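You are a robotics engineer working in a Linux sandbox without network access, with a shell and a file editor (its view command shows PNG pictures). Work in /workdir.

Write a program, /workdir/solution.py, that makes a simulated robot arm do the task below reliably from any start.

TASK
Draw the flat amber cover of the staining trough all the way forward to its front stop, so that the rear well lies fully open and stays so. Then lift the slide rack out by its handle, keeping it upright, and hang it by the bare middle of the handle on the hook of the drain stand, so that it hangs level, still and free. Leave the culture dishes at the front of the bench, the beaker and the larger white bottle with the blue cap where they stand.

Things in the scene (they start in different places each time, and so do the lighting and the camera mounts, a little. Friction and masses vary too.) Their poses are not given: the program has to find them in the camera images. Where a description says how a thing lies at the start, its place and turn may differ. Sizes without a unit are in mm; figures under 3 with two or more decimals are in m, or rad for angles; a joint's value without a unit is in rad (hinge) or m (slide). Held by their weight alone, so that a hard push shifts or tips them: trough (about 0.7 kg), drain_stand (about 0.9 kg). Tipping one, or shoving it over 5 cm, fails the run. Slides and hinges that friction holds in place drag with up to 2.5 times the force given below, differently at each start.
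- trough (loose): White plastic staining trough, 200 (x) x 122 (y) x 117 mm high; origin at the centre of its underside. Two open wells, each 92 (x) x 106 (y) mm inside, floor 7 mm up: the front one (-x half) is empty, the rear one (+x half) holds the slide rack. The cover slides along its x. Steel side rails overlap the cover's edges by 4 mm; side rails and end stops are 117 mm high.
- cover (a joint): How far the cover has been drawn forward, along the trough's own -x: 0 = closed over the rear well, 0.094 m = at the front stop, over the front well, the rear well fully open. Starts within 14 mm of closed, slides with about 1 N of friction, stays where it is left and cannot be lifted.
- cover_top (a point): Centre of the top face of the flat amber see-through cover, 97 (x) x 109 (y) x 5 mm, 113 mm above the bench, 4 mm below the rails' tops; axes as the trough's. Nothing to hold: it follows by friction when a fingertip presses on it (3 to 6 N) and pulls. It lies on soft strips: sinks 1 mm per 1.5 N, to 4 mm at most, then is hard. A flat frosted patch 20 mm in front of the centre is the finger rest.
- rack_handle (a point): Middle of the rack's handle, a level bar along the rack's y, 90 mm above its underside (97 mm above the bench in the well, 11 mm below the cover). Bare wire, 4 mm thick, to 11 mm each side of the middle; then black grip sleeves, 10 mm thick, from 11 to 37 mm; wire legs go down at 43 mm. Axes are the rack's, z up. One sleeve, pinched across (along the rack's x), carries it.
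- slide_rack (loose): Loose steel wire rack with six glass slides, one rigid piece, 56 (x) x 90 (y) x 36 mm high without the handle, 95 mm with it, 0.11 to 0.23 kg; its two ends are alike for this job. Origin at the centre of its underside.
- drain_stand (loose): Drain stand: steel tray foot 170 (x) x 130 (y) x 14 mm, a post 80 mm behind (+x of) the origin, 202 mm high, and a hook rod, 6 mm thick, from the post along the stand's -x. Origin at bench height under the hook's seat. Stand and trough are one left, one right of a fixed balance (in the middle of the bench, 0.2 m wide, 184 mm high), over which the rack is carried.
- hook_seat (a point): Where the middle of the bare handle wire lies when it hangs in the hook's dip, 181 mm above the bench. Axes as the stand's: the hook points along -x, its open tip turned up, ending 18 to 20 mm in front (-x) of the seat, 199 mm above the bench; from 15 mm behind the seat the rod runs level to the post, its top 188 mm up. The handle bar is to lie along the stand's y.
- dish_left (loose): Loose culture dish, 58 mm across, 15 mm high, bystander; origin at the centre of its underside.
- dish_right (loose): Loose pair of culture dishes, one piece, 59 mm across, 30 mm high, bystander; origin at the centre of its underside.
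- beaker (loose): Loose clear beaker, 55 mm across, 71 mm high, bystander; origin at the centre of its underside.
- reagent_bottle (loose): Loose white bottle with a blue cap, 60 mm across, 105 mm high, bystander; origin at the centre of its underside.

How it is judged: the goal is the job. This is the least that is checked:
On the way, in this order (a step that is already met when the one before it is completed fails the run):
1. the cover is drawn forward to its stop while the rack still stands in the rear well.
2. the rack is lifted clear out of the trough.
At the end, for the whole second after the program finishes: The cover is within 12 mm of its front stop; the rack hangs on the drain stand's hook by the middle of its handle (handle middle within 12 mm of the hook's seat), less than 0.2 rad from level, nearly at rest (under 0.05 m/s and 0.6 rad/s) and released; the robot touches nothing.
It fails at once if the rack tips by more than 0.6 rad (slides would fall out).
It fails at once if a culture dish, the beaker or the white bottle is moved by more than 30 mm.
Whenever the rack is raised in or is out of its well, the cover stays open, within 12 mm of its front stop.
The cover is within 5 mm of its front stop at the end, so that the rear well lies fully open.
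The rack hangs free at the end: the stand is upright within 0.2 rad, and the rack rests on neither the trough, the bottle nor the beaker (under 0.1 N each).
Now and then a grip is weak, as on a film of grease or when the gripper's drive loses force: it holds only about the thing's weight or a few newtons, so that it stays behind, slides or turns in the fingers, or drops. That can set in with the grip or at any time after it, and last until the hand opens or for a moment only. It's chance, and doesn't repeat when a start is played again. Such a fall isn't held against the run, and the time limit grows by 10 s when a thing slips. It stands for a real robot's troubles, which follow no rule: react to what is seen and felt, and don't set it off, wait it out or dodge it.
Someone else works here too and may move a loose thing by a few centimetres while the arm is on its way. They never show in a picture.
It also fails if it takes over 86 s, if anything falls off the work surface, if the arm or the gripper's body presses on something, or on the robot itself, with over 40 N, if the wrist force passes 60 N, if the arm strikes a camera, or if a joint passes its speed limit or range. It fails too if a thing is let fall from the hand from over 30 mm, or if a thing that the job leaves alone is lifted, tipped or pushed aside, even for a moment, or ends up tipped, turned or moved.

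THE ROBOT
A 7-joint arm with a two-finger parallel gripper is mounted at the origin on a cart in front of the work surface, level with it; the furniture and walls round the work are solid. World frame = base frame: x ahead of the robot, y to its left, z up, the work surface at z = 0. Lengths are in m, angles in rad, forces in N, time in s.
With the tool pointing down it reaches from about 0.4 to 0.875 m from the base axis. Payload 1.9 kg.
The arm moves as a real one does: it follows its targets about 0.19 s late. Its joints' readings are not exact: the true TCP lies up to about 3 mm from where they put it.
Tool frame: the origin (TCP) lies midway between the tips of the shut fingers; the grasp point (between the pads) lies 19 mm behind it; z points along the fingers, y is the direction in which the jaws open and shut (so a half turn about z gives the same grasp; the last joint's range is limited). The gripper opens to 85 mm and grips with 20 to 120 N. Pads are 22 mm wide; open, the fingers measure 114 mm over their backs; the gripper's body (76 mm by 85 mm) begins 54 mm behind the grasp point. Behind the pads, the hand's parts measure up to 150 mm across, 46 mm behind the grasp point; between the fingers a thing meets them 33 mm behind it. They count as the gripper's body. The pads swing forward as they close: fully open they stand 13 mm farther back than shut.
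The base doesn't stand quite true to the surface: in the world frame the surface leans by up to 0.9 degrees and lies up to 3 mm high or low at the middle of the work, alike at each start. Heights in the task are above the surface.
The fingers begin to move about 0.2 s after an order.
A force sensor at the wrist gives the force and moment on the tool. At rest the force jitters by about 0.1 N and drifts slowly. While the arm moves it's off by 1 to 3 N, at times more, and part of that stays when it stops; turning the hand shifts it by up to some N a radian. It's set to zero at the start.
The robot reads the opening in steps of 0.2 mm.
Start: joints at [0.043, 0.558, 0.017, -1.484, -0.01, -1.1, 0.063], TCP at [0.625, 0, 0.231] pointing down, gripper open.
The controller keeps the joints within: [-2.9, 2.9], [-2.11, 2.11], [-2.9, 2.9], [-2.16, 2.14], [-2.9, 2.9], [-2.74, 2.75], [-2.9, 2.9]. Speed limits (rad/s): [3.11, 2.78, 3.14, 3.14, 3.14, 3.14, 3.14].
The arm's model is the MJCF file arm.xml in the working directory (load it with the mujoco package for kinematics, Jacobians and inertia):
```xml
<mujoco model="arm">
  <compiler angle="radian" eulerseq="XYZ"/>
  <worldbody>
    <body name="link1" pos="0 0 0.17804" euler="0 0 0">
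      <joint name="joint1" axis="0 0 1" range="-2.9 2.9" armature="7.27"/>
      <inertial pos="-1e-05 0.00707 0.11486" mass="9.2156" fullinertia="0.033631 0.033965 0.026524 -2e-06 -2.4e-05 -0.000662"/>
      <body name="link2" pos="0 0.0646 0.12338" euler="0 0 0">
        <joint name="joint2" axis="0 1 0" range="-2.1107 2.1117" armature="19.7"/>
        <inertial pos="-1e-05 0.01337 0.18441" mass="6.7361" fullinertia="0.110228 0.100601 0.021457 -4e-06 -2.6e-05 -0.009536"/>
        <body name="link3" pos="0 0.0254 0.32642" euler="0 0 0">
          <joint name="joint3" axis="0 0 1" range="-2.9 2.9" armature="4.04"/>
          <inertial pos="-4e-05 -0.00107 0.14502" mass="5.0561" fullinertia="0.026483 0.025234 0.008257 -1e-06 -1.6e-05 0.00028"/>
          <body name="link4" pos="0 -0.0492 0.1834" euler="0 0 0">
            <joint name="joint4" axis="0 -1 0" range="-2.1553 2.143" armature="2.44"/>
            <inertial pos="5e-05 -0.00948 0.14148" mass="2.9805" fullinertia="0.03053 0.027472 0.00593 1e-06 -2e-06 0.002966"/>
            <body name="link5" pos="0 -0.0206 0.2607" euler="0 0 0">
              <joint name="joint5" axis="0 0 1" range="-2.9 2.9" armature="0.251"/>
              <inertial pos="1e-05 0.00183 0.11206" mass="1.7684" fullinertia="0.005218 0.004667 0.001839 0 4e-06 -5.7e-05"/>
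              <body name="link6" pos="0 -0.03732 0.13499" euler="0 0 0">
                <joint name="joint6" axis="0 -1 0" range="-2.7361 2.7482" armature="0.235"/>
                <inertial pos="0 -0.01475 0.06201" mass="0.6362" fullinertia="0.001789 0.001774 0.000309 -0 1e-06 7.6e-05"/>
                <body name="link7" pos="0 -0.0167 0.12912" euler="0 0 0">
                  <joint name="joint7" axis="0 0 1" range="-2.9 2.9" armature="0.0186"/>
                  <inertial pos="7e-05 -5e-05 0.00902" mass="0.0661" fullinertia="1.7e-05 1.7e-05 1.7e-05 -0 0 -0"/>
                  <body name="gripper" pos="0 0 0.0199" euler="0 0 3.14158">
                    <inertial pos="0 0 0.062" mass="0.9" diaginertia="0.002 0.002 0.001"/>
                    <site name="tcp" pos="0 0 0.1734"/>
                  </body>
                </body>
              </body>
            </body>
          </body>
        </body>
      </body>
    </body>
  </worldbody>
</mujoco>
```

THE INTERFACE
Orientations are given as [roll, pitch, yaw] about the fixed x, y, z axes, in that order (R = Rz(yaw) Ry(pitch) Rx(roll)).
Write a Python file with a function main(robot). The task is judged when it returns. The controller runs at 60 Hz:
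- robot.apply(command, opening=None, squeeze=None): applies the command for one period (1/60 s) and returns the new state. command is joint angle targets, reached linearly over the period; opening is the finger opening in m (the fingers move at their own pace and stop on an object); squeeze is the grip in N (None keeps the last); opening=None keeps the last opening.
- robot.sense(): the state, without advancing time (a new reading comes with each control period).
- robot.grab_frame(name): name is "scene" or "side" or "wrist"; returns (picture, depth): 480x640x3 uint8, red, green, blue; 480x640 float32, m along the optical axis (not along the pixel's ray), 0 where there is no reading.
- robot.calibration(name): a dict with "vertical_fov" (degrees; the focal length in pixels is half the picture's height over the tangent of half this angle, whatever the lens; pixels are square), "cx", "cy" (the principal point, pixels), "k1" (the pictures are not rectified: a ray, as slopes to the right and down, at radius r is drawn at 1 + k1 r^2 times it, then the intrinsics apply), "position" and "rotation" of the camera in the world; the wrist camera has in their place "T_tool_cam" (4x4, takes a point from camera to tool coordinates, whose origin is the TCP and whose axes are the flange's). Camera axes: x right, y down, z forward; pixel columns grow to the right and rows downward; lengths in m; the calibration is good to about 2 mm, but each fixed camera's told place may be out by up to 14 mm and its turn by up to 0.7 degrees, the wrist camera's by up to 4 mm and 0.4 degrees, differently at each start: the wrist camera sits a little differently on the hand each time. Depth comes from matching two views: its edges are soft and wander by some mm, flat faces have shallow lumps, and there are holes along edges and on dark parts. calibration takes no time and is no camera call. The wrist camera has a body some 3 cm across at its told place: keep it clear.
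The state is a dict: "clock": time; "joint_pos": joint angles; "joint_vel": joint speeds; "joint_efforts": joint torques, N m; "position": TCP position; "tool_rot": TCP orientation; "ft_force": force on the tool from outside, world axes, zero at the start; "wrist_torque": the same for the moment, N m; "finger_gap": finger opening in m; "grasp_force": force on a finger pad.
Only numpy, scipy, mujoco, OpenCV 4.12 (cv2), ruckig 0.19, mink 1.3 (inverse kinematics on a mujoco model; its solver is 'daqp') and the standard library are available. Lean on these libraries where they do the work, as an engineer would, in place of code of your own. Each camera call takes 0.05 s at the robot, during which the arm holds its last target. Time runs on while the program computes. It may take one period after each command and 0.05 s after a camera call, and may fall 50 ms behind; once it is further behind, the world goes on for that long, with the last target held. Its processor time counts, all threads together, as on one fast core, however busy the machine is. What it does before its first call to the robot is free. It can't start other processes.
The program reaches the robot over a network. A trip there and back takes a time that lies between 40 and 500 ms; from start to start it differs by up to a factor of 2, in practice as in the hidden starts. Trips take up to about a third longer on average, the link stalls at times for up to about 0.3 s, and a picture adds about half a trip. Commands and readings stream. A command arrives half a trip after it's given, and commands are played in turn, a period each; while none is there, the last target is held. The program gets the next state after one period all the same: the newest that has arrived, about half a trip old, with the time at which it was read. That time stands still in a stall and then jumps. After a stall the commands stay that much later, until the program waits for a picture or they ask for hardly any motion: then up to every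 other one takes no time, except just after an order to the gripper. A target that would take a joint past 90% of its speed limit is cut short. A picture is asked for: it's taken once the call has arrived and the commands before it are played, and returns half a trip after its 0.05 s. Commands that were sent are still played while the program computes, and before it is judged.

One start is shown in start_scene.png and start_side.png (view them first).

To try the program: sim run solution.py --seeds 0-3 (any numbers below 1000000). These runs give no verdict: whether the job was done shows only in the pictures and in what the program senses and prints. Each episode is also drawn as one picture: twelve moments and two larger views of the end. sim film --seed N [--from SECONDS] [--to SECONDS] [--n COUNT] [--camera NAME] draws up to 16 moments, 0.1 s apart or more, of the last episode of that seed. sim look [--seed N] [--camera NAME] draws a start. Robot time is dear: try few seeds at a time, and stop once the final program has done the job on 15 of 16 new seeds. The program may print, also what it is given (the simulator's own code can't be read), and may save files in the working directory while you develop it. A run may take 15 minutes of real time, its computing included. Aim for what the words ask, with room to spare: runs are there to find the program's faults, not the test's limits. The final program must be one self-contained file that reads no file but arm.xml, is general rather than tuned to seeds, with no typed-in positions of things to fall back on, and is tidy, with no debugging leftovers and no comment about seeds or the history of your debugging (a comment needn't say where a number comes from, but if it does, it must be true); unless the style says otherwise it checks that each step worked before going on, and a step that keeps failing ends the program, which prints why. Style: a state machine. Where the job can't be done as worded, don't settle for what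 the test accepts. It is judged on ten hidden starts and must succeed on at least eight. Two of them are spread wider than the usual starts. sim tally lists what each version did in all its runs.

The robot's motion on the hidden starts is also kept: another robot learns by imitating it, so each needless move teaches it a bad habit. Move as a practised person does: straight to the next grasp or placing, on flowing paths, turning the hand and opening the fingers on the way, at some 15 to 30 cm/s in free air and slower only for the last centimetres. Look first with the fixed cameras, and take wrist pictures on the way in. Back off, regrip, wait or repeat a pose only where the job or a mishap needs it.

View /workdir/start_scene.png

View /workdir/start_side.png

```bash
cd /workdir; ls -la; sim --help; sim run --help; sim look --help; sim film --help; nproc; python -V
```

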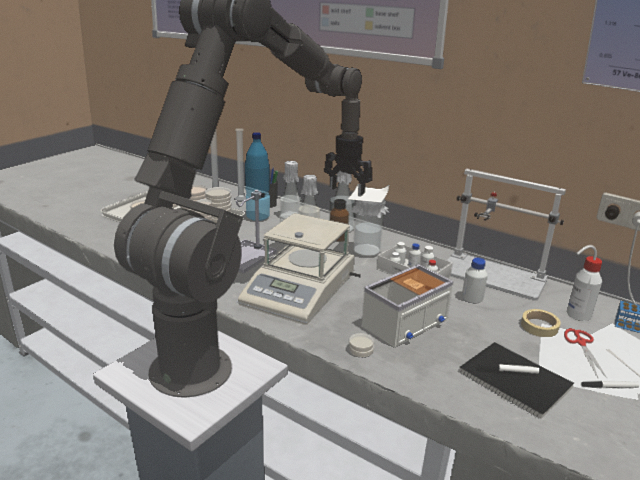

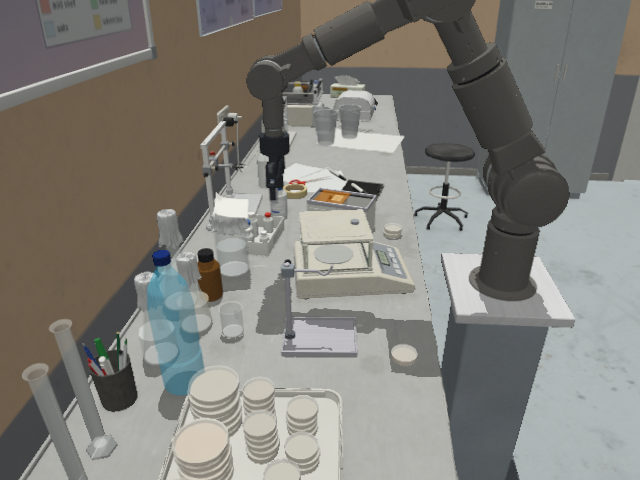

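```text
total 868
drwxr-xr-x  3 agent agent   4096 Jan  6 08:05 .
drwxr-xr-x 23 root  root    4096 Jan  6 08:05 ..
-rw-r--r--  1 agent agent   2421 Jan  1  1970 arm.xml
drwxr-xr-x  2 agent agent   4096 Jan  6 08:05 pics
-rw-r--r--  1 agent agent 493414 Jan  1  1970 start_scene.png
-rw-r--r--  1 agent agent 375155 Jan  1  1970 start_side.png
usage: sim [-h] {run,look,film,tally} ...

positional arguments:
  {run,look,film,tally}

options:
  -h, --help            show this help message and exit
usage: sim run [-h] [--seeds SEEDS] [--film] program

positional arguments:
  program

options:
  -h, --help     show this help message and exit
  --seeds SEEDS
  --film
usage: sim look [-h] [--seed SEED] [--camera CAMERA]

options:
  -h, --help       show this help message and exit
  --seed SEED
  --camera CAMERA
usage: sim film [-h] [--seed SEED] [--from START] [--to STOP] [--n N]
                [--camera CAMERA]

options:
  -h, --help       show this help message and exit
  --seed SEED
  --from START
  --to STOP
  --n N
  --camera CAMERA
4
Python 3.13.15
```

```bash
cd /workdir; mkdir -p data dev; cat > dev/cap.py <<'E'
import numpy as np, pickle, time, os
def main(robot):
    s=robot.sense(); print(s)
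    d={'s':s}
    for n in ('scene','side','wrist'):
        d[n]=robot.grab_frame(n); d['c'+n]=robot.calibration(n); print(n,d['c'+n],robot.sense()['clock'])
    k=len(os.listdir('data'))
    pickle.dump(d,open('data/cap_%d.pkl'%int(time.time()*1000),'wb'))
E
sim run dev/cap.py --seeds 0-5; ls data pics
```

```text
seed 0: ran (1.68 s, 0.05 s of it while the program computed)
  peaks (forces smoothed over 0.04 s; joint_speed as a share of its limit): {'wrist_N': 0.01, 'joint_speed': 0.0}
  printed:
    {'clock': 0.0, 'joint_pos': array([ 0.0432077 ,  0.55887879,  0.0174024 , -1.48482449, -0.01020696,
           -1.09960704,  0.06260571]), 'joint_vel': array([-8.50021170e-04, -1.80704221e-04, -4.30202392e-04, -2.85448651e-04,
            1.67241290e-04,  1.14463325e-03,  6.92120843e-05]), 'joint_efforts': array([-3.95248925e-01, -5.05639920e+01, -2.52321032e+00,  1.49693544e+01,
           -7.31578233e-01, -5.25116701e-03,  2.82169267e-02]), 'position': array([6.24668443e-01, 7.80043559e-05, 2.30404105e-01]), 'tool_rot': array([-3.14155481e+00,  1.63338105e-03,  2.09889773e-05]), 'ft_force': array([0., 0., 0.]), 'wrist_torque': array([-0.00147841, -0.00095629, -0.00222376]), 'grasp_force': 0.0, 'finger_gap': 0.085306}
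    scene {'vertical_fov': 47.057420599663715, 'cx': 313.1965766843044, 'cy': 237.36713150116142, 'k1': -0.12060121298545552, 'position': array([-0.66163143, -0.80513147,  0.74973297]), 'rotation': array([-1.98931316,  0.04139446, -0.98060731])} 0.1417
    side {'vertical_fov': 51.97656409486808, 'cx': 324.91253733518573, 'cy': 242.6397475479337, 'k1': -0.06904754902640906, 'position': array([0.36387219, 1.1792553 , 0.72906072]), 'rotation': array([-2.047394  ,  0.00920828, -3.03988752])} 0.2583
    wrist {'vertical_fov': 69.4815489714604, 'cx': 315.9158888547865, 'cy': 238.38360136275386, 'k1': -0.03449364449211908, 'T_tool_cam': array([[ 5.00624150e-04, -9.53282856e-01, -3.02078708e-01,
             7.84022004e-02],
           [ 9.99999498e-01,  2.15038147e-04,  9.78657920e-04,
             2.22052738e-02],
           [-8.67979371e-04, -3.02079046e-01,  9.53282485e-01,
            -1.42364942e-01],
           [ 0.00000000e+00,  0.00000000e+00,  0.00000000e+00,
             1.00000000e+00]])} 0.3667
seed 1: ran (1.72 s, 0.06 s of it while the program computed)
  peaks (forces smoothed over 0.04 s; joint_speed as a share of its limit): {'wrist_N': 0.01, 'joint_speed': 0.0}
  printed:
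    {'clock': 0.0, 'joint_pos': array([ 0.04321135,  0.55888214,  0.01739731, -1.48482812, -0.01020592,
           -1.09959738,  0.06259849]), 'joint_vel': array([-7.47168791e-04,  8.05039961e-05,  9.11706654e-04,  3.23020980e-04,
            2.55530465e-04,  6.10749106e-04,  2.70718642e-04]), 'joint_efforts': array([-3.91133377e-01, -5.05333685e+01, -2.50848844e+00,  1.50058084e+01,
           -7.04299130e-01,  6.51043593e-03,  2.77374437e-02]), 'position': array([6.24669068e-01, 7.77646970e-05, 2.30400998e-01]), 'tool_rot': array([-3.14155633e+00,  1.63065329e-03,  2.71017724e-05]), 'ft_force': array([0., 0., 0.]), 'wrist_torque': array([ 0.00219443, -0.00502076,  0.00148544]), 'grasp_force': 0.0, 'finger_gap': 0.085306}
    scene {'vertical_fov': 47.057420599663715, 'cx': 313.1965766843044, 'cy': 237.36713150116142, 'k1': -0.12060121298545552, 'position': array([-0.64199272, -0.78437343,  0.7449213 ]), 'rotation': array([-1.98391518,  0.01131331, -0.96613699])} 0.1583
    side {'vertical_fov': 51.97656409486808, 'cx': 324.91253733518573, 'cy': 242.6397475479337, 'k1': -0.06904754902640906, 'position': array([0.38164467, 1.18323557, 0.75327919]), 'rotation': array([-2.0612218 ,  0.00621872, -3.05915911])} 0.275
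    wrist {'vertical_fov': 69.4815489714604, 'cx': 315.9158888547865, 'cy': 238.38360136275386, 'k1': -0.03449364449211908, 'T_tool_cam': array([[ 5.00624150e-04, -9.53282856e-01, -3.02078708e-01,
             7.84023540e-02],
           [ 9.99999498e-01,  2.15038147e-04,  9.78657920e-04,
             2.22046156e-02],
           [-8.67979371e-04, -3.02079046e-01,  9.53282485e-01,
            -1.42366482e-01],
           [ 0.00000000e+00,  0.00000000e+00,  0.00000000e+00,
             1.00000000e+00]])} 0.4
seed 2: ran (1.69 s, 0.06 s of it while the program computed)
  peaks (forces smoothed over 0.04 s; joint_speed as a share of its limit): {'wrist_N': 0.01, 'joint_speed': 0.0}
  printed:
    {'clock': 0.0, 'joint_pos': array([ 0.04321627,  0.55888226,  0.01739966, -1.48482483, -0.0102099 ,
           -1.09959445,  0.06260093]), 'joint_vel': array([ 2.91780946e-04,  3.61133056e-04,  5.73807940e-04, -7.98214578e-04,
            1.68703892e-04,  2.51866279e-04,  5.33013454e-05]), 'joint_efforts': array([-3.95801386e-01, -5.05614774e+01, -2.55425781e+00,  1.49690204e+01,
           -7.23188575e-01, -3.17278774e-03, -4.90732445e-03]), 'position': array([6.24671998e-01, 8.11865012e-05, 2.30402123e-01]), 'tool_rot': array([-3.14155825e+00,  1.62439685e-03,  3.33510823e-05]), 'ft_force': array([0., 0., 0.]), 'wrist_torque': array([ 0.00055266,  0.00288326, -0.00157033]), 'grasp_force': 0.0, 'finger_gap': 0.085306}
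    scene {'vertical_fov': 47.057420599663715, 'cx': 313.1965766843044, 'cy': 237.36713150116142, 'k1': -0.12060121298545552, 'position': array([-0.66886089, -0.79899064,  0.75042917]), 'rotation': array([-1.98890535,  0.00770677, -0.9654732 ])} 0.15
    side {'vertical_fov': 51.97656409486808, 'cx': 324.91253733518573, 'cy': 242.6397475479337, 'k1': -0.06904754902640906, 'position': array([0.38894172, 1.18313726, 0.74979034]), 'rotation': array([-2.06310219,  0.02915875, -3.04245355])} 0.2667
    wrist {'vertical_fov': 69.4815489714604, 'cx': 315.9158888547865, 'cy': 238.38360136275386, 'k1': -0.03449364449211908, 'T_tool_cam': array([[ 5.00624150e-04, -9.53282856e-01, -3.02078708e-01,
             7.84007205e-02],
           [ 9.99999498e-01,  2.15038147e-04,  9.78657920e-04,
             2.21976885e-02],
           [-8.67979371e-04, -3.02079046e-01,  9.53282485e-01,
            -1.42365409e-01],
           [ 0.00000000e+00,  0.00000000e+00,  0.00000000e+00,
             1.00000000e+00]])} 0.375
seed 3: ran (1.72 s)
  peaks (forces smoothed over 0.04 s; joint_speed as a share of its limit): {'wrist_N': 0.01, 'joint_speed': 0.0}
  printed:
    {'clock': 0.0, 'joint_pos': array([ 0.04321272,  0.5588816 ,  0.01739601, -1.48482524, -0.01020101,
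           -1.0995993 ,  0.06260208]), 'joint_vel': array([-7.53592469e-05,  4.99948001e-04,  1.34996755e-05, -6.34452021e-04,
           -1.72056397e-04, -3.51092571e-04, -3.84212034e-05]), 'joint_efforts': array([-3.64710463e-01, -5.05484001e+01, -2.53826958e+00,  1.49410533e+01,
           -7.23984732e-01,  1.46019107e-02,  3.41287172e-02]), 'position': array([6.24669624e-01, 7.93208749e-05, 2.30402189e-01]), 'tool_rot': array([-3.14155259e+00,  1.62941185e-03,  2.15296587e-05]), 'ft_force': array([0., 0., 0.]), 'wrist_torque': array([-0.00146049, -0.00203035, -0.00310475]), 'grasp_force': 0.0, 'finger_gap': 0.085306}
    scene {'vertical_fov': 47.057420599663715, 'cx': 313.1965766843044, 'cy': 237.36713150116142, 'k1': -0.12060121298545552, 'position': array([-0.65671152, -0.78554418,  0.75538892]), 'rotation': array([-1.9880064 , -0.0222065 , -0.94076388])} 0.1167
    side {'vertical_fov': 51.97656409486808, 'cx': 324.91253733518573, 'cy': 242.6397475479337, 'k1': -0.06904754902640906, 'position': array([0.36328193, 1.18426696, 0.74785732]), 'rotation': array([-2.05876952, -0.02067431, -3.01224459])} 0.25
    wrist {'vertical_fov': 69.4815489714604, 'cx': 315.9158888547865, 'cy': 238.38360136275386, 'k1': -0.03449364449211908, 'T_tool_cam': array([[ 5.00624150e-04, -9.53282856e-01, -3.02078708e-01,
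             7.84019253e-02],
           [ 9.99999498e-01,  2.15038147e-04,  9.78657920e-04,
             2.22026891e-02],
           [-8.67979371e-04, -3.02079046e-01,  9.53282485e-01,
            -1.42366298e-01],
           [ 0.00000000e+00,  0.00000000e+00,  0.00000000e+00,
             1.00000000e+00]])} 0.3917
seed 4: ran (1.63 s)
  peaks (forces smoothed over 0.04 s; joint_speed as a share of its limit): {'wrist_N': 0.01, 'joint_speed': 0.0}
  printed:
    {'clock': 0.0, 'joint_pos': array([ 0.04321221,  0.55888229,  0.01739863, -1.48482231, -0.01020516,
           -1.09959955,  0.06259415]), 'joint_vel': array([-3.50027592e-04, -2.01748341e-04, -1.70600539e-04, -1.19567934e-04,
            9.77006466e-05, -6.40282826e-05, -4.02448450e-05]), 'joint_efforts': array([-3.84811580e-01, -5.05862612e+01, -2.54946043e+00,  1.49746364e+01,
           -7.37915782e-01,  3.71425414e-02, -1.23258846e-02]), 'position': array([6.24671336e-01, 7.93772553e-05, 2.30402829e-01]), 'tool_rot': array([-3.14155475e+00,  1.62725010e-03,  3.30220678e-05]), 'ft_force': array([0., 0., 0.]), 'wrist_torque': array([ 0.00576682, -0.00414197,  0.0061929 ]), 'grasp_force': 0.0, 'finger_gap': 0.085306}
    scene {'vertical_fov': 47.057420599663715, 'cx': 313.1965766843044, 'cy': 237.36713150116142, 'k1': -0.12060121298545552, 'position': array([-0.65110324, -0.7772957 ,  0.7737751 ]), 'rotation': array([-2.01220938,  0.00264141, -0.96769182])} 0.0917
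    side {'vertical_fov': 51.97656409486808, 'cx': 324.91253733518573, 'cy': 242.6397475479337, 'k1': -0.06904754902640906, 'position': array([0.3702911 , 1.18174582, 0.75403801]), 'rotation': array([-2.05252386, -0.02557525, -3.00971897])} 0.2083
    wrist {'vertical_fov': 69.4815489714604, 'cx': 315.9158888547865, 'cy': 238.38360136275386, 'k1': -0.03449364449211908, 'T_tool_cam': array([[ 5.00624150e-04, -9.53282856e-01, -3.02078708e-01,
             7.84028722e-02],
           [ 9.99999498e-01,  2.15038147e-04,  9.78657920e-04,
             2.22068192e-02],
           [-8.67979371e-04, -3.02079046e-01,  9.53282485e-01,
            -1.42366863e-01],
           [ 0.00000000e+00,  0.00000000e+00,  0.00000000e+00,
             1.00000000e+00]])} 0.3167
seed 5: ran (1.7 s)
  peaks (forces smoothed over 0.04 s; joint_speed as a share of its limit): {'wrist_N': 0.01, 'joint_speed': 0.0}
  printed:
    {'clock': 0.0, 'joint_pos': array([ 0.043213  ,  0.55887842,  0.01739768, -1.48483081, -0.01020447,
           -1.09960414,  0.06259305]), 'joint_vel': array([-0.00049165, -0.00051288,  0.00036619, -0.00029641,  0.00013797,
           -0.00081023, -0.00044804]), 'joint_efforts': array([-3.72038559e-01, -5.05936992e+01, -2.52139343e+00,  1.49269575e+01,
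           -7.43441880e-01, -1.07781059e-02,  4.07139495e-02]), 'position': array([6.24665772e-01, 7.92252495e-05, 2.30402283e-01]), 'tool_rot': array([-3.14155525e+00,  1.63646187e-03,  3.38734783e-05]), 'ft_force': array([0., 0., 0.]), 'wrist_torque': array([-0.00048736,  0.00130452,  0.00209115]), 'grasp_force': 0.0, 'finger_gap': 0.085306}
    scene {'vertical_fov': 47.057420599663715, 'cx': 313.1965766843044, 'cy': 237.36713150116142, 'k1': -0.12060121298545552, 'position': array([-0.65090847, -0.77240029,  0.74792938]), 'rotation': array([-1.97675666,  0.01655903, -0.97492426])} 0.1083
    side {'vertical_fov': 51.97656409486808, 'cx': 324.91253733518573, 'cy': 242.6397475479337, 'k1': -0.06904754902640906, 'position': array([0.38821248, 1.17232955, 0.74352614]), 'rotation': array([-2.06927733,  0.02312722, -3.06249919])} 0.2417
    wrist {'vertical_fov': 69.4815489714604, 'cx': 315.9158888547865, 'cy': 238.38360136275386, 'k1': -0.03449364449211908, 'T_tool_cam': array([[ 5.00624150e-04, -9.53282856e-01, -3.02078708e-01,
             7.84006100e-02],
           [ 9.99999498e-01,  2.15038147e-04,  9.78657920e-04,
             2.21978501e-02],
           [-8.67979371e-04, -3.02079046e-01,  9.53282485e-01,
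            -1.42364639e-01],
           [ 0.00000000e+00,  0.00000000e+00,  0.00000000e+00,
             1.00000000e+00]])} 0.375
6 run
data:
cap_1799222839910.pkl
cap_1799222840411.pkl
cap_1799222840539.pkl
cap_1799222840788.pkl
cap_1799222852607.pkl
cap_1799222852815.pkl

pics:
```

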